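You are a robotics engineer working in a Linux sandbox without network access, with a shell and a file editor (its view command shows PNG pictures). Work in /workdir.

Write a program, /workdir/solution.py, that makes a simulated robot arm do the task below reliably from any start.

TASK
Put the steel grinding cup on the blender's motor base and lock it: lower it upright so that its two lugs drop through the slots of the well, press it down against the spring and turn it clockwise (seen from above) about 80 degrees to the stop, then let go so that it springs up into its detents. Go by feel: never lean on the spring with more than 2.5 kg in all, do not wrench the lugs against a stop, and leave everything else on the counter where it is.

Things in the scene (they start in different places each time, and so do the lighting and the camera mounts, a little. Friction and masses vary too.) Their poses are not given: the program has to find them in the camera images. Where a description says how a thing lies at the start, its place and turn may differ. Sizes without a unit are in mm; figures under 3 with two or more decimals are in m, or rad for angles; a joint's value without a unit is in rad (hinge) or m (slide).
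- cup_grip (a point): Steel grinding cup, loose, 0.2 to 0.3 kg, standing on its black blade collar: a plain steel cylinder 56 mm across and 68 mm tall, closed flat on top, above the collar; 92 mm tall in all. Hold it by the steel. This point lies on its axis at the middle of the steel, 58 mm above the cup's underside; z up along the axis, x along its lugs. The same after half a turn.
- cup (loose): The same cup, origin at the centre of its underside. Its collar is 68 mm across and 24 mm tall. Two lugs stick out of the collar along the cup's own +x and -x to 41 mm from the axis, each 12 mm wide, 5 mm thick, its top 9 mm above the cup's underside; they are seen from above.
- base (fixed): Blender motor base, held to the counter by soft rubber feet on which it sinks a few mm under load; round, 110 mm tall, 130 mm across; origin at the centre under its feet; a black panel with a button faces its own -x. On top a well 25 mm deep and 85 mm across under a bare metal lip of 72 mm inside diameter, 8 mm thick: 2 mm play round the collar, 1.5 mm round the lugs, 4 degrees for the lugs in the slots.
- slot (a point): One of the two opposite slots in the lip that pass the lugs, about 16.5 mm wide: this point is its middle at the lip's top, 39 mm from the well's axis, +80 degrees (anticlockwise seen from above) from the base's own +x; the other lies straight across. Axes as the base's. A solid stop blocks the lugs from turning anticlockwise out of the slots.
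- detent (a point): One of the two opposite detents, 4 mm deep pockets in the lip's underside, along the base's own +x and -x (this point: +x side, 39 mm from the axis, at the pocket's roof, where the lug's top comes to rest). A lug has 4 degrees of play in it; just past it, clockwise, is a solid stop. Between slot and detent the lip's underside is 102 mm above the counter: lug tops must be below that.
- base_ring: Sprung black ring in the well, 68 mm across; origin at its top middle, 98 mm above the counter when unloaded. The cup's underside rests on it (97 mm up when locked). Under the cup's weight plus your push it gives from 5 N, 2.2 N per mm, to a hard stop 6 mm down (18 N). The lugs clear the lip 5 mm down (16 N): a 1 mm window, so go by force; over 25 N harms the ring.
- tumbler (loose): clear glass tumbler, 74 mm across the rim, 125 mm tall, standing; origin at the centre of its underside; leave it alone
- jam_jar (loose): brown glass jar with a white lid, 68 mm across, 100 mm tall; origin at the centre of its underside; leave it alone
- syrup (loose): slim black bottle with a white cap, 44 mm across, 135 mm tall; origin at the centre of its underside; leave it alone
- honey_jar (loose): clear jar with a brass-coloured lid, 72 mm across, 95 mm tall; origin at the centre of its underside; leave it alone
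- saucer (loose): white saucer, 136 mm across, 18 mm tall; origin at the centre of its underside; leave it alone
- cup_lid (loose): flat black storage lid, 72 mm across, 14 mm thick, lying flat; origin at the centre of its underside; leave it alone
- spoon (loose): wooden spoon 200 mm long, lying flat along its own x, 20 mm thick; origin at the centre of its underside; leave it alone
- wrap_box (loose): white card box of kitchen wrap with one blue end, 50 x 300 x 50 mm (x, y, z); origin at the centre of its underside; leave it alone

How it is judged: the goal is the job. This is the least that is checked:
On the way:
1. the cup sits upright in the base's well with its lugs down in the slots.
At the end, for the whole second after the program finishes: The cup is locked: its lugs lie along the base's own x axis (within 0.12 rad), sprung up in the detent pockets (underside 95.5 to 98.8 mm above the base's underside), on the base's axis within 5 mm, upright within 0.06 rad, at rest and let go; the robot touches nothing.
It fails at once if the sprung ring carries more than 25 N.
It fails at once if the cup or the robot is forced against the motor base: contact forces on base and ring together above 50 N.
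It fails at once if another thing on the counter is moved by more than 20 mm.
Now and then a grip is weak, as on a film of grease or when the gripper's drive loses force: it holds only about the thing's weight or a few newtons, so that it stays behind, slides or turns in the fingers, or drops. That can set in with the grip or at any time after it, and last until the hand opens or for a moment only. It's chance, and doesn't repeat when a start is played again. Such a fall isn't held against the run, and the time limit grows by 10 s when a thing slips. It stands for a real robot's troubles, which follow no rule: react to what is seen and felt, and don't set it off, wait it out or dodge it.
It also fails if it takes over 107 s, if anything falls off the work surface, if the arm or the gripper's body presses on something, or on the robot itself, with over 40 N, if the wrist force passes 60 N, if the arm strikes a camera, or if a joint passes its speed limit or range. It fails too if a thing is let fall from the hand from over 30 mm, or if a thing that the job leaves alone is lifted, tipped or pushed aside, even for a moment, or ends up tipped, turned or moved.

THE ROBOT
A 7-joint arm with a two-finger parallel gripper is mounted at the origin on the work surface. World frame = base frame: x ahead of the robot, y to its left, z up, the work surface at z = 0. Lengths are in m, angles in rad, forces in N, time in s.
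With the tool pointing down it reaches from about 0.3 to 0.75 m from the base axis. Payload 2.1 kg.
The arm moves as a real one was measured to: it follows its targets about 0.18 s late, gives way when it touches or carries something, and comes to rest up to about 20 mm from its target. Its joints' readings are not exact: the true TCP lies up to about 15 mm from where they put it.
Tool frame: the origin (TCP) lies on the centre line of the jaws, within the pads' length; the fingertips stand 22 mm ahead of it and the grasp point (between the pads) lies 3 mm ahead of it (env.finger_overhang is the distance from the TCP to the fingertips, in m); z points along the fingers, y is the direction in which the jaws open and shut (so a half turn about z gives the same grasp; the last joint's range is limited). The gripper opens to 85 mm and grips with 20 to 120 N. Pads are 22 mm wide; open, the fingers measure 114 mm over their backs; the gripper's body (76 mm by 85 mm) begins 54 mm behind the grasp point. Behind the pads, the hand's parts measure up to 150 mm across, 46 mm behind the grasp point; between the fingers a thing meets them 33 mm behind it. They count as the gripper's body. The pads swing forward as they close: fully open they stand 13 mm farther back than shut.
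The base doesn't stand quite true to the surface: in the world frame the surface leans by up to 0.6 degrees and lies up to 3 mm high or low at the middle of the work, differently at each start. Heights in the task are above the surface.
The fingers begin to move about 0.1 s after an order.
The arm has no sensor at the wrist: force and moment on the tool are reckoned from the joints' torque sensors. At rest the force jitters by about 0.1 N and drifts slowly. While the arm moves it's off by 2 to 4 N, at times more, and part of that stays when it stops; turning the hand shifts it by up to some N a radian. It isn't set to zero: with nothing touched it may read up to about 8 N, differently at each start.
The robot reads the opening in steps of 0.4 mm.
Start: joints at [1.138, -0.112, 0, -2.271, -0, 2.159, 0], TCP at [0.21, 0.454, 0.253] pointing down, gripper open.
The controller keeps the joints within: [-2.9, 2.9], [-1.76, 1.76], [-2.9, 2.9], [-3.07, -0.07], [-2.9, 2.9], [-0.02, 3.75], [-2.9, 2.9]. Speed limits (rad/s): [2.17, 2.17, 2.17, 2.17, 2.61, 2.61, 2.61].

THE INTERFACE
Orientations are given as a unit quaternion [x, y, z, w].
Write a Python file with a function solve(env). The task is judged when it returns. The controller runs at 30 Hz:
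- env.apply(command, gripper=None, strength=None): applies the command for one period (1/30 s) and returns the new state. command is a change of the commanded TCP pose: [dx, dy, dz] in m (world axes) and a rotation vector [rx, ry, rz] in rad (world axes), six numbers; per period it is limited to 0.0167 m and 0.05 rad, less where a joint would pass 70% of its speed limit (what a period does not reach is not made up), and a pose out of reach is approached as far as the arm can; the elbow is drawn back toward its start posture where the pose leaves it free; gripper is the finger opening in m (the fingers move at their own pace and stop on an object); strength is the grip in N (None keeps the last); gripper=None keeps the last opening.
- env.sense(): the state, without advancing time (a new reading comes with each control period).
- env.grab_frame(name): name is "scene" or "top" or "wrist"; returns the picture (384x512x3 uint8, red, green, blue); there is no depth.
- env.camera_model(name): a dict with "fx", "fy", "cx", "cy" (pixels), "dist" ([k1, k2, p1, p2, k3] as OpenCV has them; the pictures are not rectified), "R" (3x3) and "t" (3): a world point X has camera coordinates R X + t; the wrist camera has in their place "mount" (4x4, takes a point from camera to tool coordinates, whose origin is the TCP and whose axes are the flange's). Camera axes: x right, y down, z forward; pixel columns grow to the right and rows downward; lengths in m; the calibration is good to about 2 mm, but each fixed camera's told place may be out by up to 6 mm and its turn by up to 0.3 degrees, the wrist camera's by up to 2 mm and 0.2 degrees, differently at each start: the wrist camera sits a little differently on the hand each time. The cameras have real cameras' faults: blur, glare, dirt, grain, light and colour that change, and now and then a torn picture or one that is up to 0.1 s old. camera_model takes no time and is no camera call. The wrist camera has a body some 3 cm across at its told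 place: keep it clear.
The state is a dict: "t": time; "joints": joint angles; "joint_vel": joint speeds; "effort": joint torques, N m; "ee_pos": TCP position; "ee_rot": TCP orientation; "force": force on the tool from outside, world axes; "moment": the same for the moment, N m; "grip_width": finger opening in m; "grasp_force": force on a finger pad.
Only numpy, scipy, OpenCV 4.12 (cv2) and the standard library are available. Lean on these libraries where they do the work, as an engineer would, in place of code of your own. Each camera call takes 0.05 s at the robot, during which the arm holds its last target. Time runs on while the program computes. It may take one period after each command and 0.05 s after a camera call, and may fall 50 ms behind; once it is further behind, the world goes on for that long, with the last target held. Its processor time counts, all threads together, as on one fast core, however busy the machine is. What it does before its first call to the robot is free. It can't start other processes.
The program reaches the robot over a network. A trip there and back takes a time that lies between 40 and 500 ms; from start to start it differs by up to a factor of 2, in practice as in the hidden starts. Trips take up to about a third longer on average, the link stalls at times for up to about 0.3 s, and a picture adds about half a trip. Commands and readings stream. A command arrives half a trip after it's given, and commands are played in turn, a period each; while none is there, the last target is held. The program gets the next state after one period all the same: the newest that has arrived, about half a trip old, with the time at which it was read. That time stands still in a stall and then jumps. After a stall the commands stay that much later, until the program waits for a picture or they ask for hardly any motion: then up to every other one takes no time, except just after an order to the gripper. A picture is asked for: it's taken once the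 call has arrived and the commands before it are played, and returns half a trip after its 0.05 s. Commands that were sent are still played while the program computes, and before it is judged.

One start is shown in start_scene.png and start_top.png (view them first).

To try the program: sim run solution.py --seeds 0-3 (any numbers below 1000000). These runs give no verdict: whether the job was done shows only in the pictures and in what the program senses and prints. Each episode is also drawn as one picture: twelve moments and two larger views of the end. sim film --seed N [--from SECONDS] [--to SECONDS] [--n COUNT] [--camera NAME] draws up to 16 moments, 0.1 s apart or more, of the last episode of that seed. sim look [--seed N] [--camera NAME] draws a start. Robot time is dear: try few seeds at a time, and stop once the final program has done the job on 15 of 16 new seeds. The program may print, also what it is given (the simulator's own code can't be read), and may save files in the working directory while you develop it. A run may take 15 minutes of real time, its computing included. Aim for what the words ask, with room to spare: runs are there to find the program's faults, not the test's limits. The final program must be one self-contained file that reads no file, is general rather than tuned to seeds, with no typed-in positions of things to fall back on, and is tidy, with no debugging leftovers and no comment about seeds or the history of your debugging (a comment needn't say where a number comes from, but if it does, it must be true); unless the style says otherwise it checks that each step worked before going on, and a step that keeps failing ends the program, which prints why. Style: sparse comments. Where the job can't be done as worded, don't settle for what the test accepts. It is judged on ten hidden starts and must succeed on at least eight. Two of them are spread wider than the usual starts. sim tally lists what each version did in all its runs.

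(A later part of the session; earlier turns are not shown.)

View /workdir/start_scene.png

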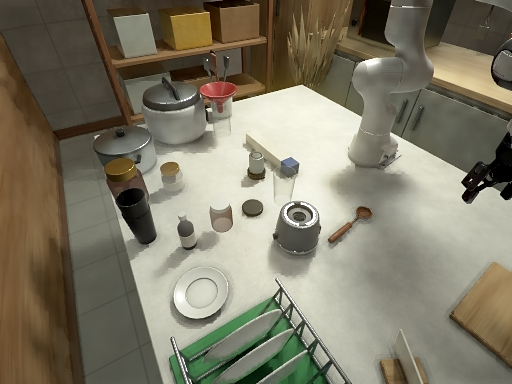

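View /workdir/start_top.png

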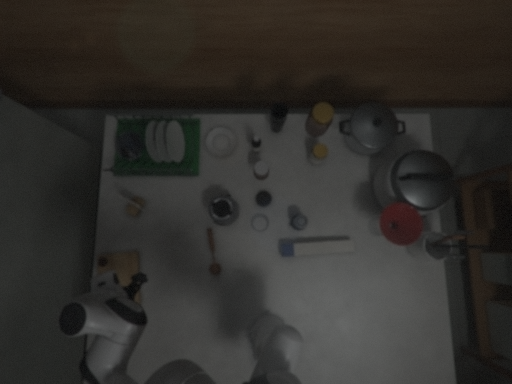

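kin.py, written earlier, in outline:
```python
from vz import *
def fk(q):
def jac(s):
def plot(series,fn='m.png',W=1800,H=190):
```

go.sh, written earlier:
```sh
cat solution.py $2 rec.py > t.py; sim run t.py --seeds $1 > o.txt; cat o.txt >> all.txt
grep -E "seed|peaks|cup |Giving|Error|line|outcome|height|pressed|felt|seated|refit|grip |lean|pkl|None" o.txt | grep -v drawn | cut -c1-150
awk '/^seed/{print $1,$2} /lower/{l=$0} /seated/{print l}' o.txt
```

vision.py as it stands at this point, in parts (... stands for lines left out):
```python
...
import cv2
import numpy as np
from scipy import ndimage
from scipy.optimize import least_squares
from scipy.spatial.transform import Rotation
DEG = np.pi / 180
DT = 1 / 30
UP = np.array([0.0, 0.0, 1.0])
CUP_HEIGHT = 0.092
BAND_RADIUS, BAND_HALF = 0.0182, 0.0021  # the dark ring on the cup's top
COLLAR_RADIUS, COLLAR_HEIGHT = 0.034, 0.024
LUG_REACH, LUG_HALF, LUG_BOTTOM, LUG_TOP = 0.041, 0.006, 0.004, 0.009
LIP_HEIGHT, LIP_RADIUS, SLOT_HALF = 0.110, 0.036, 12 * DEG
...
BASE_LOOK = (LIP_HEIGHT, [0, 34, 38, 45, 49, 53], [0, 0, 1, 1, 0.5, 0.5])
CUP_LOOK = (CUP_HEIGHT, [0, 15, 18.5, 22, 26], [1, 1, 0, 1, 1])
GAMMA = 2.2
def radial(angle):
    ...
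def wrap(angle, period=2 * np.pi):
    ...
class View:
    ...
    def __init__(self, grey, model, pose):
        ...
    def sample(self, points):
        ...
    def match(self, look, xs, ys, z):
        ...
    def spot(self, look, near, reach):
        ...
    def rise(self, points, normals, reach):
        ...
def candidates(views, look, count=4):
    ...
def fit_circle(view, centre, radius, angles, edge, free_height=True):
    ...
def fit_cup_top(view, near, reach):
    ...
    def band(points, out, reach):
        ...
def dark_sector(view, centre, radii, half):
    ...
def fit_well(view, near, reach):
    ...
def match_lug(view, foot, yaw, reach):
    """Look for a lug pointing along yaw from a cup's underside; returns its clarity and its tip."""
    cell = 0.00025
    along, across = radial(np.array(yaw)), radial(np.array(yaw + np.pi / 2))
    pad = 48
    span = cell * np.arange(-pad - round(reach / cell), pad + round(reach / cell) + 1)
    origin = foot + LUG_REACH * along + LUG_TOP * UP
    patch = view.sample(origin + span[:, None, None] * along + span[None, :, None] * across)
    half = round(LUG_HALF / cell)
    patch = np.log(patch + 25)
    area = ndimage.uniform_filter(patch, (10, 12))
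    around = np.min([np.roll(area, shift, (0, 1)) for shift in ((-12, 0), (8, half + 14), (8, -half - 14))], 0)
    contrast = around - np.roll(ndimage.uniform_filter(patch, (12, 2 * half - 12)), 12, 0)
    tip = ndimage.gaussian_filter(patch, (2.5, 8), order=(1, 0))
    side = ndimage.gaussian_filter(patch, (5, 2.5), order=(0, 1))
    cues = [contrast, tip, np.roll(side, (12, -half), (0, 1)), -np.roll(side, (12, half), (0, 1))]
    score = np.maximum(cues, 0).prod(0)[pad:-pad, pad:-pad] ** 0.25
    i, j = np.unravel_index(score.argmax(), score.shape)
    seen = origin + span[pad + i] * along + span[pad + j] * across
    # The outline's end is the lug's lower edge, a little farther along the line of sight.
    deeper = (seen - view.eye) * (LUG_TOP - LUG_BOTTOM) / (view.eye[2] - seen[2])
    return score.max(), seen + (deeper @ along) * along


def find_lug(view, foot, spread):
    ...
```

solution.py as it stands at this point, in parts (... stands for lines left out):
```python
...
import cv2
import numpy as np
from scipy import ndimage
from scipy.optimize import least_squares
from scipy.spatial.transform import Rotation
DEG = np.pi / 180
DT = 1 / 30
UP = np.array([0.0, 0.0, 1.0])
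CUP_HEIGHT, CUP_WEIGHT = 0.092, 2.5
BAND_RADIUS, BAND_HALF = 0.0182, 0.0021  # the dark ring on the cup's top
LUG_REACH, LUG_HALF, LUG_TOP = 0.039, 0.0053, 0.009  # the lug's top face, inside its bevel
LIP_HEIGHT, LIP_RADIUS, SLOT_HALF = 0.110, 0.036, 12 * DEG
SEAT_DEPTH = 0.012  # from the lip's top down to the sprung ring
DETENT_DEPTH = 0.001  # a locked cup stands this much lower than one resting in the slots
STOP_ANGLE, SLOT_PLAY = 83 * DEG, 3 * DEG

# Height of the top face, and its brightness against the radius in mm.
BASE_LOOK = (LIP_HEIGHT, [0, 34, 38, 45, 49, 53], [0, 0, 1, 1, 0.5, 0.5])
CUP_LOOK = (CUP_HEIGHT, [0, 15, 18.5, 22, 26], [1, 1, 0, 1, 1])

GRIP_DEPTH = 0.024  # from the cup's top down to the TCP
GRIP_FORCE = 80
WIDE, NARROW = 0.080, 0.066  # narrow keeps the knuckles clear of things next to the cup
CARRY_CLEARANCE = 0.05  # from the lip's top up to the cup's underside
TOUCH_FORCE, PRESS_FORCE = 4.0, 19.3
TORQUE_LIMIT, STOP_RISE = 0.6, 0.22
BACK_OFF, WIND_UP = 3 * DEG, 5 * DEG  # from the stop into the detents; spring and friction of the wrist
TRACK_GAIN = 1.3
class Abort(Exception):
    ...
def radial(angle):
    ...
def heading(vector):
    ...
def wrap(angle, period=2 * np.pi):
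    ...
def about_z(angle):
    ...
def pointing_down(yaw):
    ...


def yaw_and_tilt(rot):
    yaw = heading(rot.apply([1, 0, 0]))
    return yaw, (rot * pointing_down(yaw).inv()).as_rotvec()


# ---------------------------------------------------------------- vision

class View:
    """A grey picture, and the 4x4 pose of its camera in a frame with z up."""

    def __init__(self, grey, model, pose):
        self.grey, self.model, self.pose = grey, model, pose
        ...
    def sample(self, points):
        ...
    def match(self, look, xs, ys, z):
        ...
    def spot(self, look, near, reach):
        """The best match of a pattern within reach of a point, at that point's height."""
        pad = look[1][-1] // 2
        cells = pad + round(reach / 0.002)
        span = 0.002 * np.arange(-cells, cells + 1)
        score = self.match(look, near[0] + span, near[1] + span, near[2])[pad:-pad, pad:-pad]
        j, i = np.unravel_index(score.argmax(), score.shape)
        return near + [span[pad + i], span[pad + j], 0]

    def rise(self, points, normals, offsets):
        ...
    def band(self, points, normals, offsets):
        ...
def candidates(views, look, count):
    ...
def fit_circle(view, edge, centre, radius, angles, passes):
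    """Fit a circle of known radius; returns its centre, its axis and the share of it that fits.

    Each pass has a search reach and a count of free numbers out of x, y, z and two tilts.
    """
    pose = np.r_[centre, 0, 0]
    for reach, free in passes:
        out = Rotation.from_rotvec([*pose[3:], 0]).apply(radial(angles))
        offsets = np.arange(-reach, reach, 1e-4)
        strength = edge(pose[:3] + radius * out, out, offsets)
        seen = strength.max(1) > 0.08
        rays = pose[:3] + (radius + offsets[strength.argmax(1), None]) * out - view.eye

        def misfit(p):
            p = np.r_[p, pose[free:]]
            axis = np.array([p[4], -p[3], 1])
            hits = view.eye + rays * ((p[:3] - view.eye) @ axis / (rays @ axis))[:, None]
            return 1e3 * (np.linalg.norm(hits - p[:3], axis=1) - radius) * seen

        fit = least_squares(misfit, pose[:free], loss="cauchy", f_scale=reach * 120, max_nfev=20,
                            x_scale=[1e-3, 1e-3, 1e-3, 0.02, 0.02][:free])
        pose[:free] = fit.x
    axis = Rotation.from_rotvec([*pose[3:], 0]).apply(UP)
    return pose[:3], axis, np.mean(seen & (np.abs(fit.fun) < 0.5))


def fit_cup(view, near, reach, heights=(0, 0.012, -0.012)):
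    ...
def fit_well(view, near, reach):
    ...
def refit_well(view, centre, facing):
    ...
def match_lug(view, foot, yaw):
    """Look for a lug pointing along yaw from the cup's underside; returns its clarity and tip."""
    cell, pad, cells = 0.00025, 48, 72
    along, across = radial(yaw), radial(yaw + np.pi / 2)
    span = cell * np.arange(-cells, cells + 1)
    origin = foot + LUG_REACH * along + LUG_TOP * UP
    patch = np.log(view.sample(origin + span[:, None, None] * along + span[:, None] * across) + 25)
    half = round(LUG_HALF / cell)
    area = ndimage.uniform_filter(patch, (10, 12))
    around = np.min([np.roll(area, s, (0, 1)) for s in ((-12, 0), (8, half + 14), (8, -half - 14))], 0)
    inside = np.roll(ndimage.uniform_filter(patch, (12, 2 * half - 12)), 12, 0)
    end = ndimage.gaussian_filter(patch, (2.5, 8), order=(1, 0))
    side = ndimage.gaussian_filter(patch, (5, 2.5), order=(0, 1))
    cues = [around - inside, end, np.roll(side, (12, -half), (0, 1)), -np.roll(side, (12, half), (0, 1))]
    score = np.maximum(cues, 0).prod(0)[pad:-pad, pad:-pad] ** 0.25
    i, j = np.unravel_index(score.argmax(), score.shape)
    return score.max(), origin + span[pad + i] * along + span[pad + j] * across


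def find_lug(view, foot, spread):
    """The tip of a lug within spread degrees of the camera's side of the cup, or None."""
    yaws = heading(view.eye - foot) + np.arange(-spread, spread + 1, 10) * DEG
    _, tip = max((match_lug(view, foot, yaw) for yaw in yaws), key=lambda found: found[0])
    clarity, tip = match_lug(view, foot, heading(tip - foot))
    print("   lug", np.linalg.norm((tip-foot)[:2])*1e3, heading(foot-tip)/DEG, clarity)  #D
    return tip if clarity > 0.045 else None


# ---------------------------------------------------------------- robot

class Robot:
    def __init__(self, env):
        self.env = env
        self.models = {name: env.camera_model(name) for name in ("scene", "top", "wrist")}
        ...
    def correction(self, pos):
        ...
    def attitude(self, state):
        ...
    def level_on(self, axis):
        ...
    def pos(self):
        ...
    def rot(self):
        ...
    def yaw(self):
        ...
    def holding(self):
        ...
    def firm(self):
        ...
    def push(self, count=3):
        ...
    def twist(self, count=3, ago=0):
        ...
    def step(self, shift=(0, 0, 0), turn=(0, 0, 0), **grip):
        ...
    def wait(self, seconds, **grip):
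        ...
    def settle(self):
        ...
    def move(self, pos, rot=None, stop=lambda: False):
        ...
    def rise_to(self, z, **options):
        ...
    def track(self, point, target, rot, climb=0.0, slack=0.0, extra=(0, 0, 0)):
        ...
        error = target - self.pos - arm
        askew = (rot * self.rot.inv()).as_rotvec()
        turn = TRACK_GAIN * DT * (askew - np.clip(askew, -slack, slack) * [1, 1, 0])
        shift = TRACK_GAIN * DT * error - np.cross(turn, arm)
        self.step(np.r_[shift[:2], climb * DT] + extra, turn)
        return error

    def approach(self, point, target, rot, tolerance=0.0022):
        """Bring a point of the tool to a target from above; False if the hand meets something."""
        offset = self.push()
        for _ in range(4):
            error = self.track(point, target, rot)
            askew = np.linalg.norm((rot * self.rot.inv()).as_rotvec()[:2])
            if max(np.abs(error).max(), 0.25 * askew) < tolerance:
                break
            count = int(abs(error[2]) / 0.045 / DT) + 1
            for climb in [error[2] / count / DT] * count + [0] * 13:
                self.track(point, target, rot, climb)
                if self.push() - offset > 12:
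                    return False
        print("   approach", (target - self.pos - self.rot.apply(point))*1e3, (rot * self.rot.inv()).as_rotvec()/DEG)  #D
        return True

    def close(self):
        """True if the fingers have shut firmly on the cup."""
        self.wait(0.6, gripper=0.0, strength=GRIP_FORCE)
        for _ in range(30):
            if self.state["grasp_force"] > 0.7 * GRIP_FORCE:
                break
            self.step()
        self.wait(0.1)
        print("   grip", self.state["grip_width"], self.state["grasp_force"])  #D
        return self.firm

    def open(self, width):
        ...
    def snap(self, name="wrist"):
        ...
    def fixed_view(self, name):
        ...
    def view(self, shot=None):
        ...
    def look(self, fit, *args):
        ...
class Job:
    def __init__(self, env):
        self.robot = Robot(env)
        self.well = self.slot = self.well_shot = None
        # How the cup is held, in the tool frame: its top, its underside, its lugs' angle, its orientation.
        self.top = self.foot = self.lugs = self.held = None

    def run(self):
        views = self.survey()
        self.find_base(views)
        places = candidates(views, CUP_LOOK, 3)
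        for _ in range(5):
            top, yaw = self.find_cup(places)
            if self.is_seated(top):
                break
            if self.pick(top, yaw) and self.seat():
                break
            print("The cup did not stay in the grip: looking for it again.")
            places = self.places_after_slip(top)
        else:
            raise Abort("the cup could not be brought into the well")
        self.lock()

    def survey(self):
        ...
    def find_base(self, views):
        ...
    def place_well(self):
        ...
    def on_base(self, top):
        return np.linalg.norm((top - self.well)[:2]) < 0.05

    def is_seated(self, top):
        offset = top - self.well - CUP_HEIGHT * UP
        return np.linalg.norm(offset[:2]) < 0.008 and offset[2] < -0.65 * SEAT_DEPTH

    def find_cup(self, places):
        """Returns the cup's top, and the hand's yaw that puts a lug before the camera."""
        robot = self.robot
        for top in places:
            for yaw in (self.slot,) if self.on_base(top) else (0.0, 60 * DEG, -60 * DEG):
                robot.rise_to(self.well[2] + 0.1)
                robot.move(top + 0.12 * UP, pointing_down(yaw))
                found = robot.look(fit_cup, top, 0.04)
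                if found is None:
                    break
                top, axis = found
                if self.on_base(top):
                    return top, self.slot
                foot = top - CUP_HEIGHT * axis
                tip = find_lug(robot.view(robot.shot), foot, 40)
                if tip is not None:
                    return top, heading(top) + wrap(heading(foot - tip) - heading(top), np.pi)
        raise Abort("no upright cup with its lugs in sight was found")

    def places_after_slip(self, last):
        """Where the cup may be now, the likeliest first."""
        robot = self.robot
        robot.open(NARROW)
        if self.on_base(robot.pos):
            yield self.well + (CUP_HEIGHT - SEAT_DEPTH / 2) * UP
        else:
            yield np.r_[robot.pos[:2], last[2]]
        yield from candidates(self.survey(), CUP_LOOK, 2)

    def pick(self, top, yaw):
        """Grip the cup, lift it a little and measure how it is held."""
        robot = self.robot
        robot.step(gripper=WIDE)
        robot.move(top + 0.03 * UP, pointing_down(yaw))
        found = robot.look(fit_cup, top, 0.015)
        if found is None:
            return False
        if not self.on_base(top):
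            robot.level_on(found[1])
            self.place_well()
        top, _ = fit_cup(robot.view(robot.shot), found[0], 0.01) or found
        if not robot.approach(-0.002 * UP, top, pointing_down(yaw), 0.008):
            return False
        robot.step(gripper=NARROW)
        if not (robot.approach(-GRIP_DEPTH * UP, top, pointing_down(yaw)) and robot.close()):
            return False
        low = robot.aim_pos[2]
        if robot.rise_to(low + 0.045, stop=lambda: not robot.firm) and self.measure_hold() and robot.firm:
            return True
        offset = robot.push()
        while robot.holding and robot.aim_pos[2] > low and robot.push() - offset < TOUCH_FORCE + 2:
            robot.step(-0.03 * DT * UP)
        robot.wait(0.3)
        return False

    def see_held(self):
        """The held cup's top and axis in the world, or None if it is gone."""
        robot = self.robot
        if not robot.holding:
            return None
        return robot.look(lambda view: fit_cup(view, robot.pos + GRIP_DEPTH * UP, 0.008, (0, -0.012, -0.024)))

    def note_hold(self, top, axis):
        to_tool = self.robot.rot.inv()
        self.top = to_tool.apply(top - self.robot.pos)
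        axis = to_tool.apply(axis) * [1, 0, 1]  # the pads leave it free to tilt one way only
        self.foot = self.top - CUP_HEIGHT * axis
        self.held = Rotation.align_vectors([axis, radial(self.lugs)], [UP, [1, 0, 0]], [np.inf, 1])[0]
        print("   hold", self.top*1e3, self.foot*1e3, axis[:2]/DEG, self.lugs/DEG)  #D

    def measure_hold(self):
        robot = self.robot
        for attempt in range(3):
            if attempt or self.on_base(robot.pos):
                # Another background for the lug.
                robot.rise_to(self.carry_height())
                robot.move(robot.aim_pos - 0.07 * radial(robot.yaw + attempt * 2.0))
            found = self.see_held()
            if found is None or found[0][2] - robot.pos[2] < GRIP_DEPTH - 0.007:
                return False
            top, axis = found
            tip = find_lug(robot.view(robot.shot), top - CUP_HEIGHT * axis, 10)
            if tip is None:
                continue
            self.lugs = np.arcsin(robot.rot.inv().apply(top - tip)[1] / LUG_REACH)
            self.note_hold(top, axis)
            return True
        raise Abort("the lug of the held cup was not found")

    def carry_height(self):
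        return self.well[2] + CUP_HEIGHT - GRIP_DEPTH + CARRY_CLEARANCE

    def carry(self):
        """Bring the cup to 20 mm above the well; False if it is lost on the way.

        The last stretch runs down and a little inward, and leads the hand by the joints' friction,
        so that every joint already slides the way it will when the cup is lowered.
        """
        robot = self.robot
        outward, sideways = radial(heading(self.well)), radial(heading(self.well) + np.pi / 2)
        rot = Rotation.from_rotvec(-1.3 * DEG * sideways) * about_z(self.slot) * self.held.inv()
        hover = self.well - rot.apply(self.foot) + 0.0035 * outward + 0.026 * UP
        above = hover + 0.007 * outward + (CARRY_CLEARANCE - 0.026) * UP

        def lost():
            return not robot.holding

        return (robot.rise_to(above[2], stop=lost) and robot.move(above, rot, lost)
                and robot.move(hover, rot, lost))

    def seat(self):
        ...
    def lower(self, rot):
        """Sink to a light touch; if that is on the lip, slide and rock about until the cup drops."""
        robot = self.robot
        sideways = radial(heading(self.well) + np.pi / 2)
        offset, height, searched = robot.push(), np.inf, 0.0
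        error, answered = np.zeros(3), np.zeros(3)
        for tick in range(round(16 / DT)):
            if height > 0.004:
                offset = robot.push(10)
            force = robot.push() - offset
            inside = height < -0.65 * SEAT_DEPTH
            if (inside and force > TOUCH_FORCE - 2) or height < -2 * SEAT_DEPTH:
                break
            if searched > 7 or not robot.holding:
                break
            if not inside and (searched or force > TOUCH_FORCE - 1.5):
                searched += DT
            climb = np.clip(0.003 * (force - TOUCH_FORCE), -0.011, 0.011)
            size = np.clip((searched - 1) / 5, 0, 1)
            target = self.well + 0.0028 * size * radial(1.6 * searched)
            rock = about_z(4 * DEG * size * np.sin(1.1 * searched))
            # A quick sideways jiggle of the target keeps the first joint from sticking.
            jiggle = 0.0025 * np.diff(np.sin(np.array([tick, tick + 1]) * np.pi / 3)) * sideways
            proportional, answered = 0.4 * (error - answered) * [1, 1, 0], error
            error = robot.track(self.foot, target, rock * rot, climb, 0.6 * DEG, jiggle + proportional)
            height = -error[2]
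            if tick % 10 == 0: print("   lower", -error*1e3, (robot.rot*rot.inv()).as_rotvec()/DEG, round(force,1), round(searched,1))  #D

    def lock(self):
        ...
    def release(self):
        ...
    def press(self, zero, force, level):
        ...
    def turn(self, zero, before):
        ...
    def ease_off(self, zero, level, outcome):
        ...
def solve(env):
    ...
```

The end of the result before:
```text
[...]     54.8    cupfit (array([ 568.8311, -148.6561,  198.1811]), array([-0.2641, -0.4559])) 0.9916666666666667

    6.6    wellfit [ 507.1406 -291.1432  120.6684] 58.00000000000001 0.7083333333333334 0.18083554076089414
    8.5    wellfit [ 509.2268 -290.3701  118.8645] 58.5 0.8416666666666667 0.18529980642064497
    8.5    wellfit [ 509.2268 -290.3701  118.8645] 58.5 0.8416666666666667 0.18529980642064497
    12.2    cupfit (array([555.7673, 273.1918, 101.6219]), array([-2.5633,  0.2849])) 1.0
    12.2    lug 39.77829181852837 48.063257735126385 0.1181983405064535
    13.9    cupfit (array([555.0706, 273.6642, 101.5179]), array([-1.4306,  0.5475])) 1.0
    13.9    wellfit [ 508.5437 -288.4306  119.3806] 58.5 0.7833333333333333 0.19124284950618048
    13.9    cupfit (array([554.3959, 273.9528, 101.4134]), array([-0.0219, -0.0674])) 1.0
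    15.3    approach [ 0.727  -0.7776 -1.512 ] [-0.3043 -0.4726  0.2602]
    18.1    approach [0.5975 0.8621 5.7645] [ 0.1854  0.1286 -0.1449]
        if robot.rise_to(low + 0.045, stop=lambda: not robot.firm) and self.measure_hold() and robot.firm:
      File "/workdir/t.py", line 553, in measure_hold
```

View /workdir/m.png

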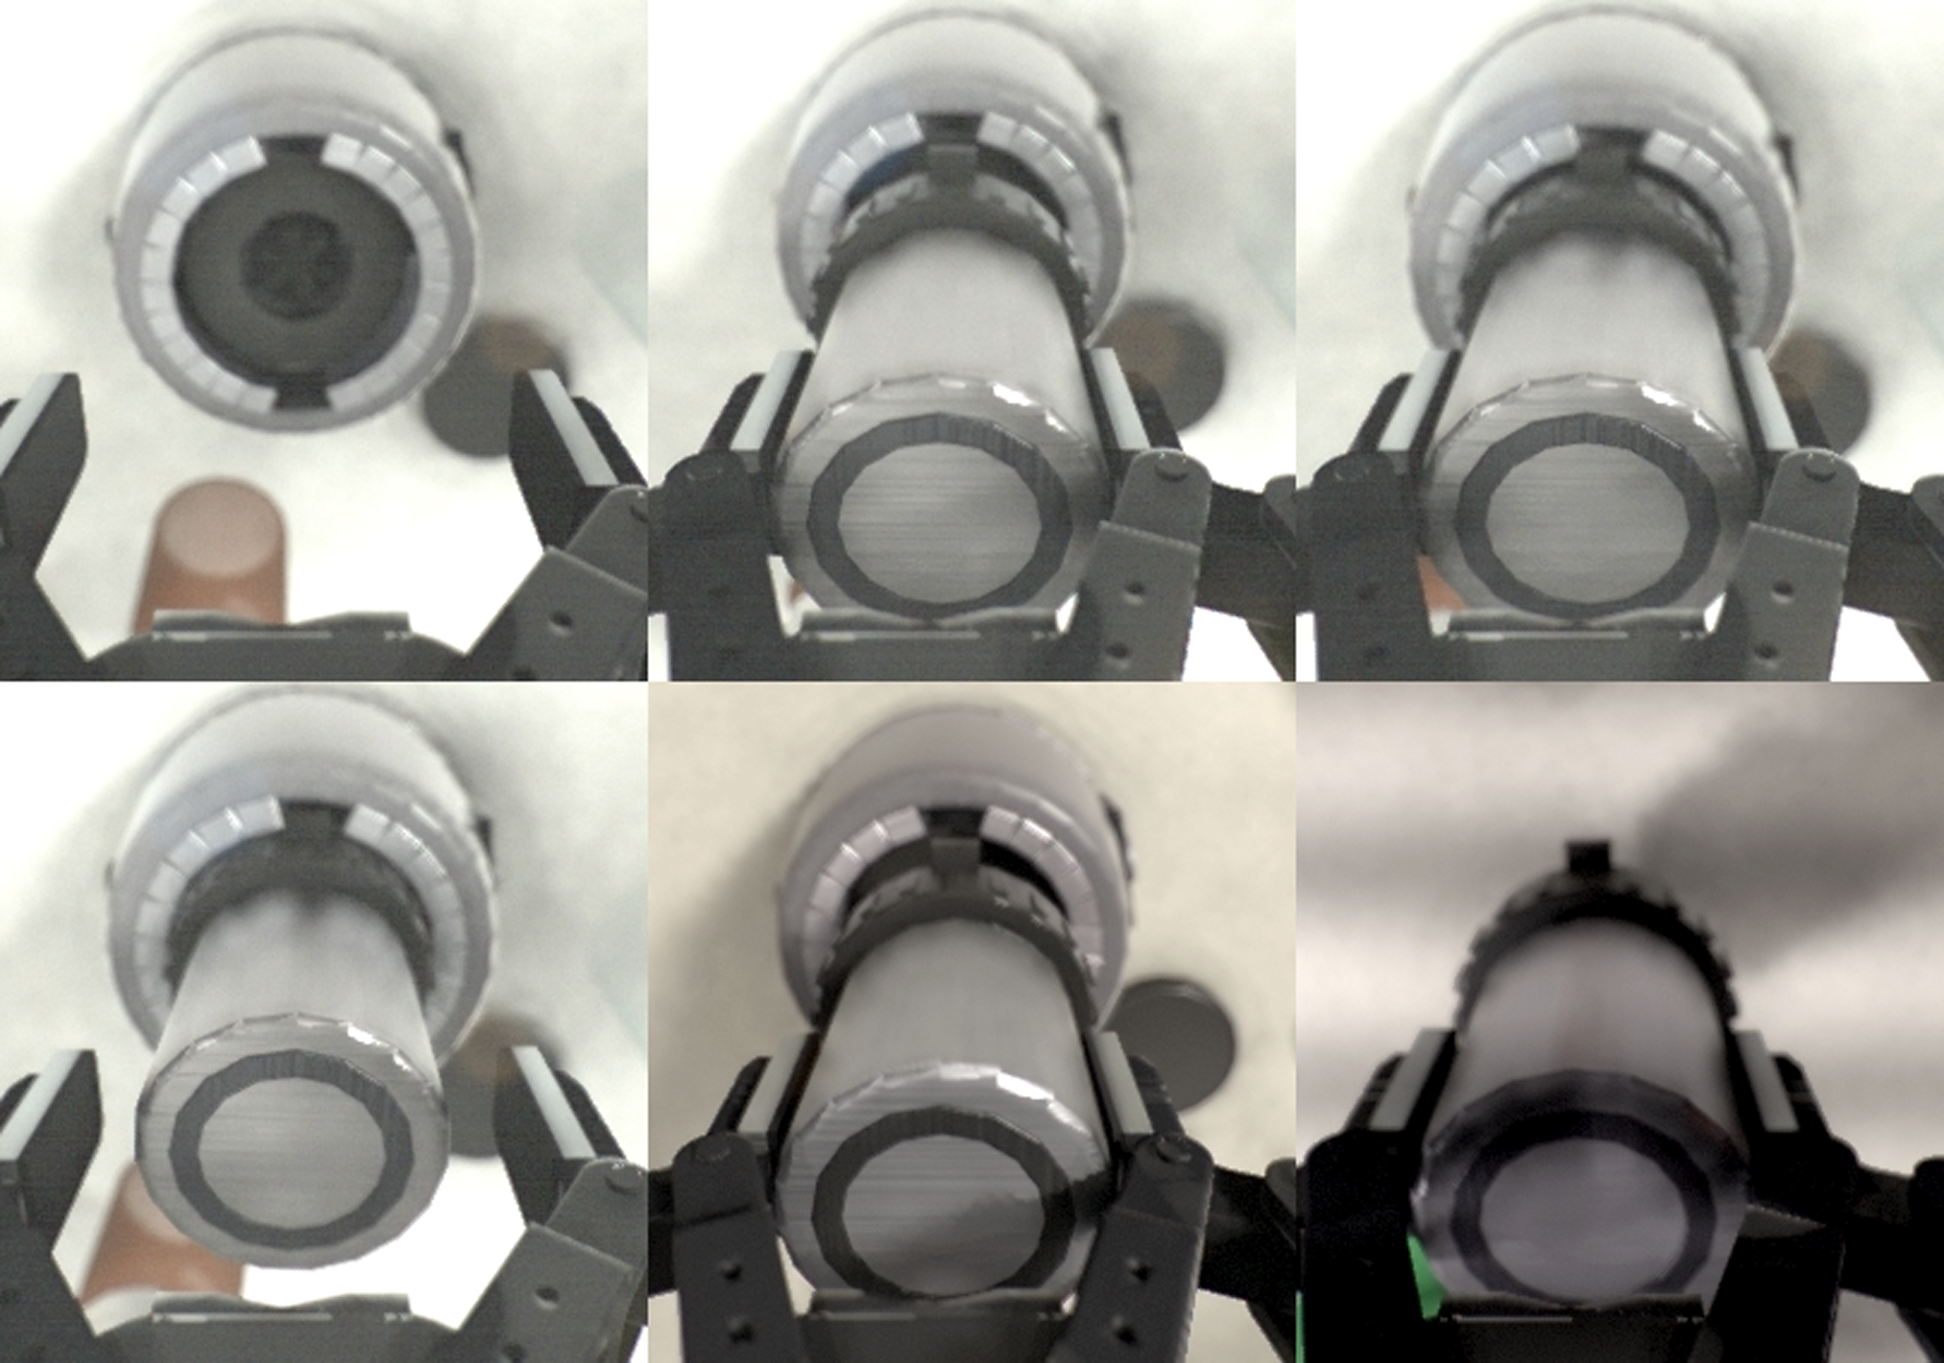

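```bash
cd /workdir; cat > a13.py <<'E'
__name__='x'
exec(open('a9.py').read())
import glob,builtins
from kin import cmds
P=builtins.print;print=lambda *a:None
for f in 'ok3 r_05274 r_52161 r_25569 r_53233 r_25798 r_39498 r_46210 r_83049 r_78232 r_74556 r_22758'.split():
    D=pickle.load(open(f'd/{f}.pkl','rb'));m=D['cams']['wrist'];o=[]
    C=cmds(D);T=np.array([s['t'] for _,_,s in D['log']]);z=[]
    for t,a in D['say']:
        if a[0]=='   grip': i=np.searchsorted(T,t-.65);z.append(round((C[i][0][2]-D['log'][i][2]['ee_pos'][2])*1e3,1).item())
    for im,s,n in D['shots']:
        if n!='wrist' or not .05<s['grip_width']<.06 or s['grasp_force']<50: continue
        v=mk(im,m,H);r=fit_cup(v,np.array([0,0,.024]),.008)
        if r is None: continue
        top,ax=r;c,_,q=fit_circle(v,lambda p,n,o:-v.rise(p,n,o),top-.068*UP,.0265,np.pi+np.arange(-50,51,2)*DEG,[(.004,2),(.002,2)])
        fj=c+(c-top)*24/68;fr=top-.092*ax;o.append('z%.1f ring %.1f junc %.1f y %.1f q%.2f |'%(top[2]*1e3,fr[0]*1e3,fj[0]*1e3,(fj[1]-top[1])*1e3,q))
    P(f,*o[:3],z)
E
python3 a13.py
```

```text
ok3 z23.1 ring 0.4 junc 8.4 y 0.6 q0.43 | z22.9 ring 0.6 junc 8.6 y 2.9 q0.43 | z22.9 ring 0.7 junc 7.7 y 0.9 q0.51 | [-0.8, 2.1]
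r_05274 z22.9 ring -1.2 junc 6.2 y 0.6 q0.45 | z23.2 ring -1.4 junc 6.7 y 0.5 q0.45 | z23.3 ring -1.5 junc 3.5 y 3.2 q0.39 | [-0.6, 2.5]
r_52161 z22.7 ring -1.5 junc 6.5 y 2.5 q0.59 | z22.8 ring -1.6 junc 7.3 y 0.5 q0.63 | z22.9 ring -1.9 junc 6.2 y 0.7 q0.35 | [-1.3, -0.5]
r_25569 z24.0 ring -1.8 junc 1.7 y 0.3 q0.39 | z24.1 ring -1.8 junc 5.6 y 5.2 q0.43 | z24.1 ring -1.7 junc 4.8 y -0.5 q0.43 | [0.1, 5.7]
r_53233 z23.3 ring -1.2 junc 7.7 y 1.4 q0.63 | z17.8 ring -0.5 junc 8.2 y -1.7 q0.49 | z17.8 ring -0.9 junc 6.6 y 0.3 q0.47 | [0.8, 1.2]
r_25798 z23.2 ring -0.6 junc 4.9 y 2.9 q0.31 | z23.7 ring -2.1 junc 2.3 y -2.0 q0.37 | z23.7 ring -1.8 junc 5.5 y 3.5 q0.37 | [1.3, 0.3, 5.7]
r_39498 z23.2 ring 0.1 junc 7.5 y 0.7 q0.43 | z23.2 ring -0.1 junc 7.9 y 2.2 q0.57 | z23.3 ring -0.2 junc 6.7 y 0.9 q0.49 | [1.5, 5.4]
r_46210 z26.1 ring -3.2 junc 7.1 y -0.9 q0.51 | z26.2 ring -4.0 junc 6.4 y 0.9 q0.45 | z26.1 ring -3.6 junc 6.3 y 2.3 q0.37 | [5.9, -0.7, -0.3]
r_83049 z24.4 ring 2.1 junc 10.6 y -0.4 q0.65 | z24.0 ring 3.5 junc 10.5 y 2.2 q0.61 | z24.3 ring 2.3 junc 10.0 y 1.3 q0.55 | [0.7, 0.9, 0.2]
r_78232 z24.6 ring 1.0 junc 9.9 y 1.5 q0.73 | z24.4 ring 1.9 junc 9.6 y 2.4 q0.69 | z24.3 ring 1.9 junc 9.6 y 2.4 q0.53 | [0.9, -0.8]
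r_74556 z26.3 ring 0.4 junc 3.8 y 1.2 q0.82 | z26.5 ring -0.4 junc 3.1 y 2.5 q0.82 | z26.4 ring -0.0 junc 3.0 y 2.9 q0.75 | [5.7, -0.3]
r_22758 z23.5 ring -0.7 junc 7.7 y 1.9 q0.49 | z23.4 ring -0.4 junc 6.1 y 4.8 q0.49 | z23.4 ring -0.3 junc 6.6 y 4.6 q0.33 | [0.8, -0.6]
```

```bash
cd /workdir; python3 - <<'E'
exec(open('ed.py').read())
rep("GRIP_DEPTH = 0.024  # from the cup's top down to the TCP","GRIP_DEPTH = 0.019  # from the cup's top down to the TCP; deeper, the palm would hide the dark ring")
rep('''        pose[:free] = fit.x
''','''        pose[:free] = fit.x
        if np.linalg.norm(pose[:3] - centre) > 0.04 or np.abs(pose[3:]).max() > 30 * DEG:
            return centre, UP, 0.0
''')
between("    def approach(self","    def close(",'''    def approach(self, point, target, rot, patience=1.8):
        """Bring a point of the tool down to a target; False if the hand meets something."""
        offset = self.push()
        depth = self.aim_pos[2] + rot.apply(point)[2] - target[2]
        count = int(abs(depth) / 0.045 / DT) + 1
        for tick in range(count + round(patience / DT)):
            error = self.track(point, target, rot, -depth / count / DT * (tick < count))
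            if self.push() - offset > 12:
                return False
            askew = np.linalg.norm((rot * self.rot.inv()).as_rotvec()[:2])
            if tick > count + 12 and np.linalg.norm(error[:2]) < 0.0015 and askew < 0.4 * DEG:
                break
        print("   approach", (target - self.pos - self.rot.apply(point))*1e3, (rot * self.rot.inv()).as_rotvec()/DEG)  #D
        return True

''')
rep("robot.approach(-0.002 * UP, top, pointing_down(yaw), 0.008)","robot.approach(-0.004 * UP, top, pointing_down(yaw), patience=0)")
rep('''                if self.on_base(top):
                    return top, self.slot
                foot''','''                foot''')
rep('''np.pi)
        raise Abort("no upright''','''np.pi)
                if self.on_base(top):
                    return top, self.slot
        raise Abort("no upright''')
rep("return top, heading(top) + wrap(heading(foot - tip) - heading(top), np.pi)","return top, heading(top) + wrap(heading(foot - tip) - heading(top), np.pi)")
between("    def note_hold(","    def carry(self)",'''    def note_hold(self, top, axis):
        to_tool = self.robot.rot.inv()
        top = to_tool.apply(top - self.robot.pos)
        axis = to_tool.apply(axis) * [1, 0, 1]  # the pads leave it free to tilt one way only
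        if self.top is not None and np.linalg.norm(top - self.top) < 0.001:
            top, axis = (top + self.top) / 2, (axis + self.held.apply(UP)) / 2
        self.top, self.foot = top, top - CUP_HEIGHT * axis
        self.held = Rotation.align_vectors([axis, radial(self.lugs)], [UP, [1, 0, 0]], [np.inf, 1])[0]
        print("   hold", self.top*1e3, self.foot*1e3, axis[:2]/DEG, self.lugs/DEG)  #D

    def measure_hold(self):
        """Note how the lifted cup sits in the fingers; False if it stayed behind."""
        robot = self.robot
        found = self.see_held()
        if found is None or found[0][2] - robot.pos[2] < GRIP_DEPTH - 0.007:
            return False
        top, axis = found
        # Over the base the lug does not stand out, and is taken to lie as the hand was set to it.
        tip = None if self.on_base(top) else find_lug(robot.view(robot.shot), top - CUP_HEIGHT * axis, 10)
        self.lugs = 0.0 if tip is None else np.arcsin(robot.rot.inv().apply(top - tip)[1] / LUG_REACH)
        self.top = None
        self.note_hold(top, axis)
        return True

''')
rep('''            size = np.clip((searched - 1) / 5, 0, 1)
            target = self.well + 0.0028 * size * radial(1.6 * searched)
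            rock = about_z(4 * DEG * size * np.sin(1.1 * searched))''','''            size = np.interp(searched, [0.2, 1, 7], [0, 0.45, 1]) * (not inside)
            target = self.well + 0.0035 * size * radial(2.2 * searched)
            rock = about_z(5 * DEG * size * np.sin(1.4 * searched))''')
rep("if searched > 7 or not","if searched > 8 or not")
save()
E
sed -i 's/|refit|/|refit|hold|approach|/; s/if($5<3.5&&$5>-4)print/if($5<1.5\&\&$5>-2.5\&\&n++<3)print/; s/{print $1,$2}/{print $1,$2;n=0}/' go.sh; bash go.sh 200,203,205,206
```

```text
seed 200: ran (53.03 s, 0.37 s of it while the program computed)
  peaks (forces smoothed over 0.04 s; joint_speed as a share of its limit): {'wrist_N': 18.17, 'joint_speed': 0.55}
    14.0    lean [1.4536 1.4677 0.    ]
    15.1    approach [ -2.6356   0.3093 -22.3508] [-0.4505 -1.4244 -0.6018]
    16.5    approach [ 0.6078 -1.1466  0.8865] [-0.3003 -0.0217  0.3415]
    17.2    grip 0.054740000000000004 84.92005705833435
    18.4    hold [ -0.0809   0.6664 -19.2239] [-1.392   0.6664 72.7666] [0.8165 0.    ] 0.38929127544217457
    22.7    hold [  0.0127   0.6437 -19.166 ] [-1.2239  0.6437 72.8251] [ 0.7702 -0.    ] 0.38929127544217457
    22.7    refit [-0.0031  0.5412  0.    ] 0.9347826086956522
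    27.3    seated [-0.2274  0.3799 79.2676]
    29.2    lean [ 1.4598  1.4831 -0.0001]
    31.8    approach [-0.2939  0.7714  1.5633] [-0.0481 -0.3648 -0.4812]
    32.5    grip 0.054740000000000004 83.43716740608215
    36.7    pressed 9.203749717836857 19.595286797224485
    45.6    felt 83.25605315771206 0.23675367099445285 17.947106926056943
    45.6    outcome stop [74.2561 86.2561]
    49.8    height -1.0172425205245417 True [-0.201  -0.2788]
    51.5 The cup is locked.
    d/r_46210.pkl
seed 203: ran (52.44 s, 0.38 s of it while the program computed)
  peaks (forces smoothed over 0.04 s; joint_speed as a share of its limit): {'wrist_N': 17.88, 'joint_speed': 0.55}
    15.8    lean [1.6014 1.2868 0.    ]
    16.7    approach [ -1.4561  -0.4636 -25.4994] [-1.5264 -1.5608  0.6104]
    17.7    approach [ 0.3866  1.0516 -4.8585] [-0.1628  0.018  -1.444 ]
    18.4    grip 0.054740000000000004 85.07831811904907
    19.7    hold [  1.5417  -0.0904 -19.3795] [ 1.4696 -0.0904 72.6193] [0.0449 0.    ] 1.6235428767270894
    23.2    hold [  1.5664  -0.0903 -19.4165] [ 1.417  -0.0903 72.5828] [ 0.0931 -0.    ] 1.6235428767270894
    23.2    refit [0.1693 0.5506 0.    ] 0.9347826086956522
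    27.8    seated [-0.0369  0.07   79.4812]
    29.7    lean [1.5733 1.1617 0.0014]
    32.2    approach [-0.1482  0.9633  1.7187] [-0.2022 -0.3412 -0.8515]
    32.9    grip 0.054740000000000004 83.61539840698242
    37.1    pressed 9.241114737878476 19.6407594335892
    45.1    felt 81.38035697742171 0.23271351504608706 15.695620027126587
    45.1    outcome stop [72.3804 84.3804]
    49.5    height -1.1837723485371987 True [-0.3935 -0.252 ]
    51.0 The cup is locked.
    d/r_74556.pkl
seed 205: ran (51.17 s, 0.39 s of it while the program computed)
  peaks (forces smoothed over 0.04 s; joint_speed as a share of its limit): {'wrist_N': 19.32, 'joint_speed': 0.57}
    13.9    lean [0.8984 0.9754 0.    ]
    15.0    approach [  0.6741  -1.5327 -15.2269] [-0.6342 -0.9946  0.7174]
    15.8    approach [ 0.3822 -0.0327 -1.4035] [-0.091  -0.0893  0.0872]
    16.5    grip 0.054740000000000004 84.35856342315674
    17.7    hold [  0.6724   1.0315 -19.6953] [ 0.5568  1.0315 72.3011] [0.072 0.   ] -0.9952187675485379
    21.9    hold [  0.6841   0.9829 -19.7592] [ 0.5328  0.9829 72.2399] [0.0942 0.    ] -0.9952187675485379
    21.9    refit [-0.0183  0.2732  0.    ] 0.9565217391304348
    26.6    seated [-0.6384 -0.8684 79.5545]
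    28.3    lean [ 0.8986  0.9807 -0.    ]
    30.4    approach [-0.1962  0.9145  1.0548] [-0.2059 -0.3085 -0.4021]
    31.1    grip 0.054740000000000004 83.49742412567139
    35.3    pressed 9.384226410729946 19.65372516390382
    44.1    felt 83.92372711377371 0.24361514947820812 20.89858931366817
    44.1    outcome stop [74.9237 86.9237]
    48.3    height -0.7236845166692651 True [-0.0233 -0.3065]
    49.7 The cup is locked.
    d/r_56334.pkl
seed 206: stopped at 107.01 s: out of time (107.01 s, 0.38 s of it while the program computed)
  peaks (forces smoothed over 0.04 s; joint_speed as a share of its limit): {'wrist_N': 6.02, 'joint_speed': 0.56}
    13.7    lean [1.6031 1.6659 0.    ]
    14.7    approach [ -1.7202   0.3697 -16.2039] [-0.5397 -1.2735 -0.4202]
    16.0    approach [ 0.3083 -0.8667  0.926 ] [-0.3609 -0.1427  0.2149]
    16.8    grip 0.054740000000000004 85.02850413322449
    17.8    hold [  0.1216   0.3697 -19.3704] [-0.9991  0.3697 72.6227] [ 0.6979 -0.    ] 0.0
    22.7    hold [  0.1857   0.3299 -19.3916] [-0.858   0.3299 72.6   ] [0.65 0.  ] 0.0
    22.7    refit [-0.0367  0.3578  0.    ] 0.8913043478260869
    34.5    seated [-0.9091 -1.8554 86.7033]
    34.5 The cup rests on the lip.
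    36.6    hold [  0.2294   0.3123 -19.3746] [-0.8354  0.3123 72.6171] [ 0.6631 -0.    ] 0.0
    36.6    refit [-0.0153 -0.1504  0.    ] 0.9347826086956522
    48.3    seated [-0.6142 -1.0259 86.3128]
    48.3 The cup rests on the lip.
    48.3 The cup did not stay in the grip: looking for it again.
    56.0    approach [  0.7606  -2.079  -16.5248] [-0.3646 -0.2868 -0.3551]
    56.9    approach [ 0.6435  1.3445 -0.646 ] [-0.0703 -0.1335  0.0879]
    57.6    grip 0.054349 83.44217777252197
    58.7    hold [ -0.9849   0.2898 -17.3719] [-2.4631  0.2898 74.6128] [0.9206 0.    ] 0.0
    64.0    hold [ -0.883    0.2968 -17.2483] [-2.3582  0.2968 74.739 ] [0.9188 0.    ] 0.0
    64.0    refit [-0.0767  0.0362  0.    ] 0.8695652173913043
    75.8    seated [-0.0131 -1.1297 86.2649]
    75.8 The cup rests on the lip.
    77.8    hold [ -0.9204   0.2894 -17.2904] [-2.5424  0.2894 74.6938] [1.0101 0.    ] 0.0
    77.8    refit [-0.0352 -0.0719  0.    ] 0.9130434782608695
    89.6    seated [-0.4996 -1.1766 86.5458]
    89.6 The cup rests on the lip.
    89.6 The cup did not stay in the grip: looking for it again.
    97.3    approach [  0.7411  -2.1353 -16.6755] [-0.3594 -0.2735 -0.3582]
    98.1    approach [ 0.6312  1.3084 -0.5012] [-0.0724 -0.1357  0.0837]
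    98.8    grip 0.054349 83.44357967376709
    99.9    hold [ -0.9601   0.3037 -17.3945] [-2.5488  0.3037 74.5886] [0.9895 0.    ] 0.0
    105.1    hold [ -0.8713   0.3034 -17.3091] [-2.5666  0.3034 74.673 ] [1.0558 0.    ] 0.0
    105.1    refit [ 0.0796 -0.0544  0.    ] 0.8695652173913043
seed 200:
    25.7    lower   0.16    0.9985 -1.5917   -0.0766 -0.1359  0.1843  0.6 0.0
seed 203:
    26.3    lower   0.0872  0.3909 -0.291     0.059  -0.1244  0.0516  0.2 0.0
seed 205:
    25.0    lower   0.6865  1.1338 -0.5436    0.6574 -0.4059  0.0329  0.3 0.0
    25.4    lower   0.3776  0.2578 -1.8844    0.6903 -0.5139 -0.0015  0.4 0.0
    25.4    lower  -0.3106 -0.6968  1.0425   -0.0609  0.1546  0.1082  0.4 0.0
```

```bash
cd /workdir; awk "/^seed 206: st/,/57.6/" o.txt | grep -E "wellfit|cupfit|lug|lower" | head -40| cut -c1-130; F=$(ls -t d/*.pkl | head -1); echo $F; sim film --seed 206 --from 11 --to 36 --n 16 --camera wrist
```

```text
    6.3    wellfit [ 480.3781 -222.7297  117.7826] 67.5 0.7666666666666667 0.1474406547389555
    8.4    wellfit [ 481.3315 -221.2349  114.9979] 67.5 0.825 0.16718398640050972
    8.4    wellfit [ 481.3315 -221.2349  114.9979] 67.5 0.825 0.16718398640050972
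    12.1    cupfit (array([614.1508, 221.2457,  98.3443]), array([-1.5078,  0.8033])) 0.9666666666666667
    12.1    lug 33.00852162699812 -43.333168750241505 0.04548485342589881
    13.7    cupfit (array([612.108 , 223.0743,  97.7329]), array([-2.1079,  0.948 ])) 1.0
    13.7    wellfit [ 480.0169 -218.3488  115.4686] 67.5 0.7916666666666666 0.17529600880778692
    13.7    cupfit (array([611.0792, 223.5415,  97.9436]), array([ 0.0037, -0.0739])) 1.0
    17.8    cupfit (array([611.4877, 224.0324, 134.7869]), array([ 0.3912, -0.6307])) 0.9916666666666667
    17.8    lug 33.0 -55.82825608745141 0.019311554460733106
    22.7    cupfit (array([ 478.4019, -215.7424,  228.1853]), array([ 0.7119, -0.3953])) 1.0
    23.0    lower [-1.8819  2.3642 20.6977] [ 0.1159  0.1955 -1.0227] 0.5 0.0
    23.4    lower [-1.5642  2.7877 20.7275] [ 0.1024  0.1597 -0.9222] -0.0 0.0
    23.7    lower [-1.4399  0.1568 19.3341] [ 0.0279  0.0764 -0.5259] -0.2 0.0
    24.0    lower [-0.4273 -0.0367 15.3437] [-0.0174  0.127  -0.1402] -0.1 0.0
    24.4    lower [ 0.2878  0.2047 11.8869] [-0.0409  0.1395  0.0433] -0.1 0.0
    24.7    lower [-0.2772 -0.4009  8.204 ] [-0.049   0.144   0.0759] 0.2 0.0
    25.0    lower [-0.1111 -0.032   4.6003] [-0.0576  0.143   0.1304] -0.3 0.0
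    25.4    lower [-0.3106 -0.6968  1.0425] [-0.0609  0.1546  0.1082] 0.4 0.0
    25.7    lower [ 0.0154 -0.0358 -2.1122] [-0.0652  0.141   0.1525] -0.1 0.0
    26.0    lower [ 0.206   0.1266 -4.7982] [-0.068   0.1139  0.1773] 1.9 0.0
    26.4    lower [ 0.3951  0.1246 -5.2369] [-0.084   0.0222  0.1829] 3.7 0.2
    26.6    lower [-0.0333 -0.8528 -5.417 ] [-0.0794 -0.0027  0.1376] 4.5 0.5
    27.0    lower [ 0.7759 -1.1835 -5.4563] [-0.0654 -0.0127  0.169 ] 4.8 0.9
    27.4    lower [ 1.7056 -0.922  -5.4572] [-0.0527 -0.0177  0.2026] 4.8 1.2
    27.7    lower [ 2.0919  0.1474 -5.4088] [-0.0578 -0.055   0.6857] 4.7 1.5
    28.0    lower [ 1.6598  0.8975 -5.3564] [-0.0766 -0.1262  1.5603] 3.7 1.9
    28.4    lower [ 0.2729  0.5986 -5.3654] [-0.0909 -0.1777  2.1803] 3.5 2.2
    28.7    lower [-1.0386 -0.0698 -5.4271] [-0.0902 -0.1956  2.2038] 4.0 2.5
    29.0    lower [-1.5247 -1.2218 -5.4455] [-0.0789 -0.1991  2.2254] 3.7 2.9
    29.4    lower [-1.1039 -2.7301 -5.5093] [-0.0158 -0.2096  1.6118] 4.1 3.2
    29.7    lower [ 0.601  -2.1722 -5.7669] [ 0.0177 -0.1588 -0.4896] 6.7 3.5
    30.0    lower [ 2.7285 -0.4112 -5.8811] [ 0.043  -0.1265 -2.4642] 7.8 3.9
    30.4    lower [ 3.8076  1.1911 -5.5696] [ 0.0397 -0.1517 -3.3576] 5.3 4.2
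    30.7    lower [ 3.7117  3.0497 -5.2158] [ 0.0323 -0.181  -3.6629] 3.4 4.5
    31.0    lower [ 1.8801  3.5255 -5.1085] [ 0.0289 -0.1938 -3.7307] 2.4 4.9
    31.4    lower [-0.8581  1.9343 -5.103 ] [ 0.0227 -0.2052 -2.86  ] 2.2 5.2
    31.7    lower [-3.0066 -0.9558 -5.1278] [ 0.0055 -0.2352 -0.3307] 2.3 5.5
    32.0    lower [-3.0447 -2.8622 -5.2236] [-0.0093 -0.2741  2.2183] 2.9 5.9
    32.4    lower [-1.4954 -5.0202 -5.2112] [-0.0346 -0.3334  4.186 ] 2.9 6.2
d/r_46210.pkl
picture: /workdir/pics/part_0_206.png
```

```bash
cd /workdir; ls -t d | head; python3 - <<'E'
import cv2
im=cv2.imread('pics/part_0_206.png');print(im.shape)
E
```

View /workdir/pics/part_0_206.png

```text
r_46210.pkl
r_74556.pkl
r_56334.pkl
r_22758.pkl
r_83049.pkl
r_78232.pkl
r_25798.pkl
r_39498.pkl
r_53233.pkl
r_25569.pkl
(900, 1200, 3)
```

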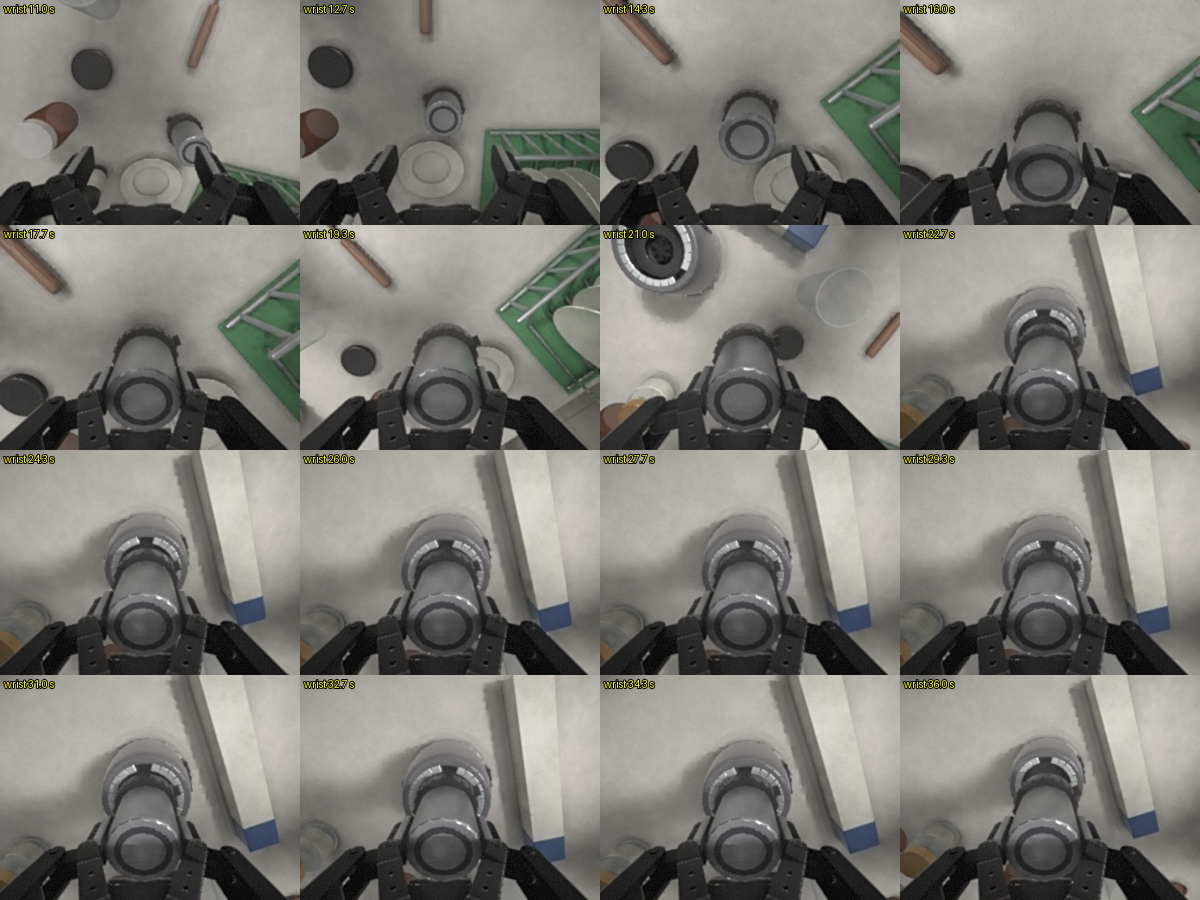

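```bash
cd /workdir; python3 - <<'E'
exec(open('ed.py').read())
rep('''    score = np.maximum(cues, 0).prod(0)[pad:-pad, pad:-pad] ** 0.25
    i, j = np.unravel_index(score.argmax(), score.shape)
    return score.max(), origin + span[pad + i] * along + span[pad + j] * across
''','''    within = (np.abs(span)[:, None] < 0.003) & (np.abs(span) < 0.005)
    score = np.maximum(cues, 0).prod(0) ** 0.25 * within
    i, j = np.unravel_index(score.argmax(), score.shape)
    return score.max(), origin + span[i] * along + span[j] * across
''')
rep("    cell, pad, cells = 0.00025, 48, 72\n","    cell = 0.00025\n")
rep("np.arange(-cells, cells + 1)\n    origin","np.arange(-68, 69)\n    origin")
between("def find_lug(","# -------------",'''def find_lug(view, foot, spread, slot=None):
    """The clarity and tip of the best lug within spread degrees of the camera's side of the cup.

    A slot looks much like a lug: if its direction is given, it is passed over.
    """
    yaws = heading(view.eye - foot) + np.arange(-spread, spread + 1, 10) * DEG
    if slot is not None:
        yaws = yaws[np.abs(wrap(yaws - slot, np.pi)) > 20 * DEG]
    _, tip = max((match_lug(view, foot, yaw) for yaw in yaws), key=lambda found: found[0])
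    clarity, tip = match_lug(view, foot, heading(tip - foot))
    print("   lug", np.linalg.norm((tip-foot)[:2])*1e3, heading(foot-tip)/DEG, clarity)  #D
    return clarity, tip


''')
between("    def find_cup(self","    def places_after_slip",'''    def find_cup(self, places, thorough):
        """Returns the cup's top, and the hand's yaw that puts a lug before the camera."""
        robot = self.robot
        for top in places:
            lugs = []
            for side in (0, 60, -60):
                robot.rise_to(self.well[2] + 0.1)
                robot.move(top + 0.12 * UP, pointing_down(side * DEG))
                found = robot.look(fit_cup, top, 0.04)
                if found is None:
                    break
                top, axis = found
                if self.is_seated(top):
                    return top, self.slot
                foot, slot = top - CUP_HEIGHT * axis, self.slot if self.on_base(top) else None
                clarity, tip = find_lug(robot.view(robot.shot), foot, 40, slot)
                lugs.append((clarity, heading(foot - tip)))
                if clarity > CLEAR_LUG and not thorough:
                    break
            if lugs:
                clarity, yaw = max(lugs)
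                if clarity < CLEAR_LUG and self.on_base(top):
                    return top, self.slot
                return top, heading(top) + wrap(yaw - heading(top), np.pi)
        raise Abort("no upright cup was found")

''')
rep('''        tip = None if self.on_base(top) else find_lug(robot.view(robot.shot), top - CUP_HEIGHT * axis, 10)
        self.lugs = 0.0 if tip is None else np.arcsin(robot.rot.inv().apply(top - tip)[1] / LUG_REACH)
''','''        self.lugs = 0.0
        if not self.on_base(top):
            clarity, tip = find_lug(robot.view(robot.shot), top - CUP_HEIGHT * axis, 10)
            if clarity < FAINT_LUG:
                self.lug_missed = True
                return False
            self.lugs = np.arcsin(robot.rot.inv().apply(top - tip)[1] / LUG_REACH)
''')
rep("False if it stayed behind.","False if it stayed behind or shows no lug.")
rep("self.find_cup(places)","self.find_cup(places, self.lug_missed)")
rep("def find_cup(self, places, thorough):","def find_cup(self, places):")
rep("self.find_cup(places, self.lug_missed)","self.find_cup(places)")
rep("and not thorough:","and not self.lug_missed:")
rep("        self.well = self.slot = self.well_shot = None\n","        self.well = self.slot = self.well_shot = None\n        self.lug_missed = False\n")
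rep("The cup did not stay in the grip: looking for it again.","The cup slipped or did not go in: looking for it again.")
rep("GRIP_DEPTH = 0.019","CLEAR_LUG, FAINT_LUG = 0.065, 0.04\n\nGRIP_DEPTH = 0.019")
s=s.replace("1, 1, 0, 1, 1])\n\nCLEAR","1, 1, 0, 1, 1])\nCLEAR")
save()
E
cat > a14.py <<'E'
__name__='x'
exec(open('a9.py').read())
import glob,builtins
P=builtins.print;print=lambda *a:None
for f in sorted(glob.glob('d/r_*.pkl')):
    D=pickle.load(open(f,'rb'));m=D['cams']['wrist'];o=[]
    fits=[(t,a[1]) for t,a in D['say'] if a[0]=='   cupfit' and a[1] is not None]
    for t,a in D['say']:
        if a[0]!='   lug': continue
        im,s,_=[x for x in D['shots'] if x[1]['t']>=t-.01][0];v=mk(im,m,s);near=[p for tt,p in fits if tt<=t][-1][0]/1e3
        r=fit_cup(v,near,.02)
        if r is None: continue
        ft=r[0]-.092*r[1];Y=heading(v.eye-ft)+np.arange(-40,41,10)*DEG;R=[match_lug(v,ft,y) for y in Y];c,tip=max(R,key=lambda x:x[0]);h=heading(tip-ft)
        o.append('%.3f@%4.0f (%.3f)'%(c,wrap(h-heading(v.eye-ft))/DEG,max(x[0] for x,y in zip(R,Y) if abs(wrap(y-h))>22*DEG)))
    P(f,*o[:4])
E
python3 a14.py
```

```text
d/r_05274.pkl 0.099@  17 (0.020) 0.176@   3 (0.016)
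Traceback (most recent call last):
  File "/workdir/a14.py", line 7, in <module>
    fits=[(t,a[1]) for t,a in D['say'] if a[0]=='   cupfit' and a[1] is not None]
                                          ^^^^^^^^^^^^^^^^^
ValueError: The truth value of an array with more than one element is ambiguous. Use a.any() or a.all()
```

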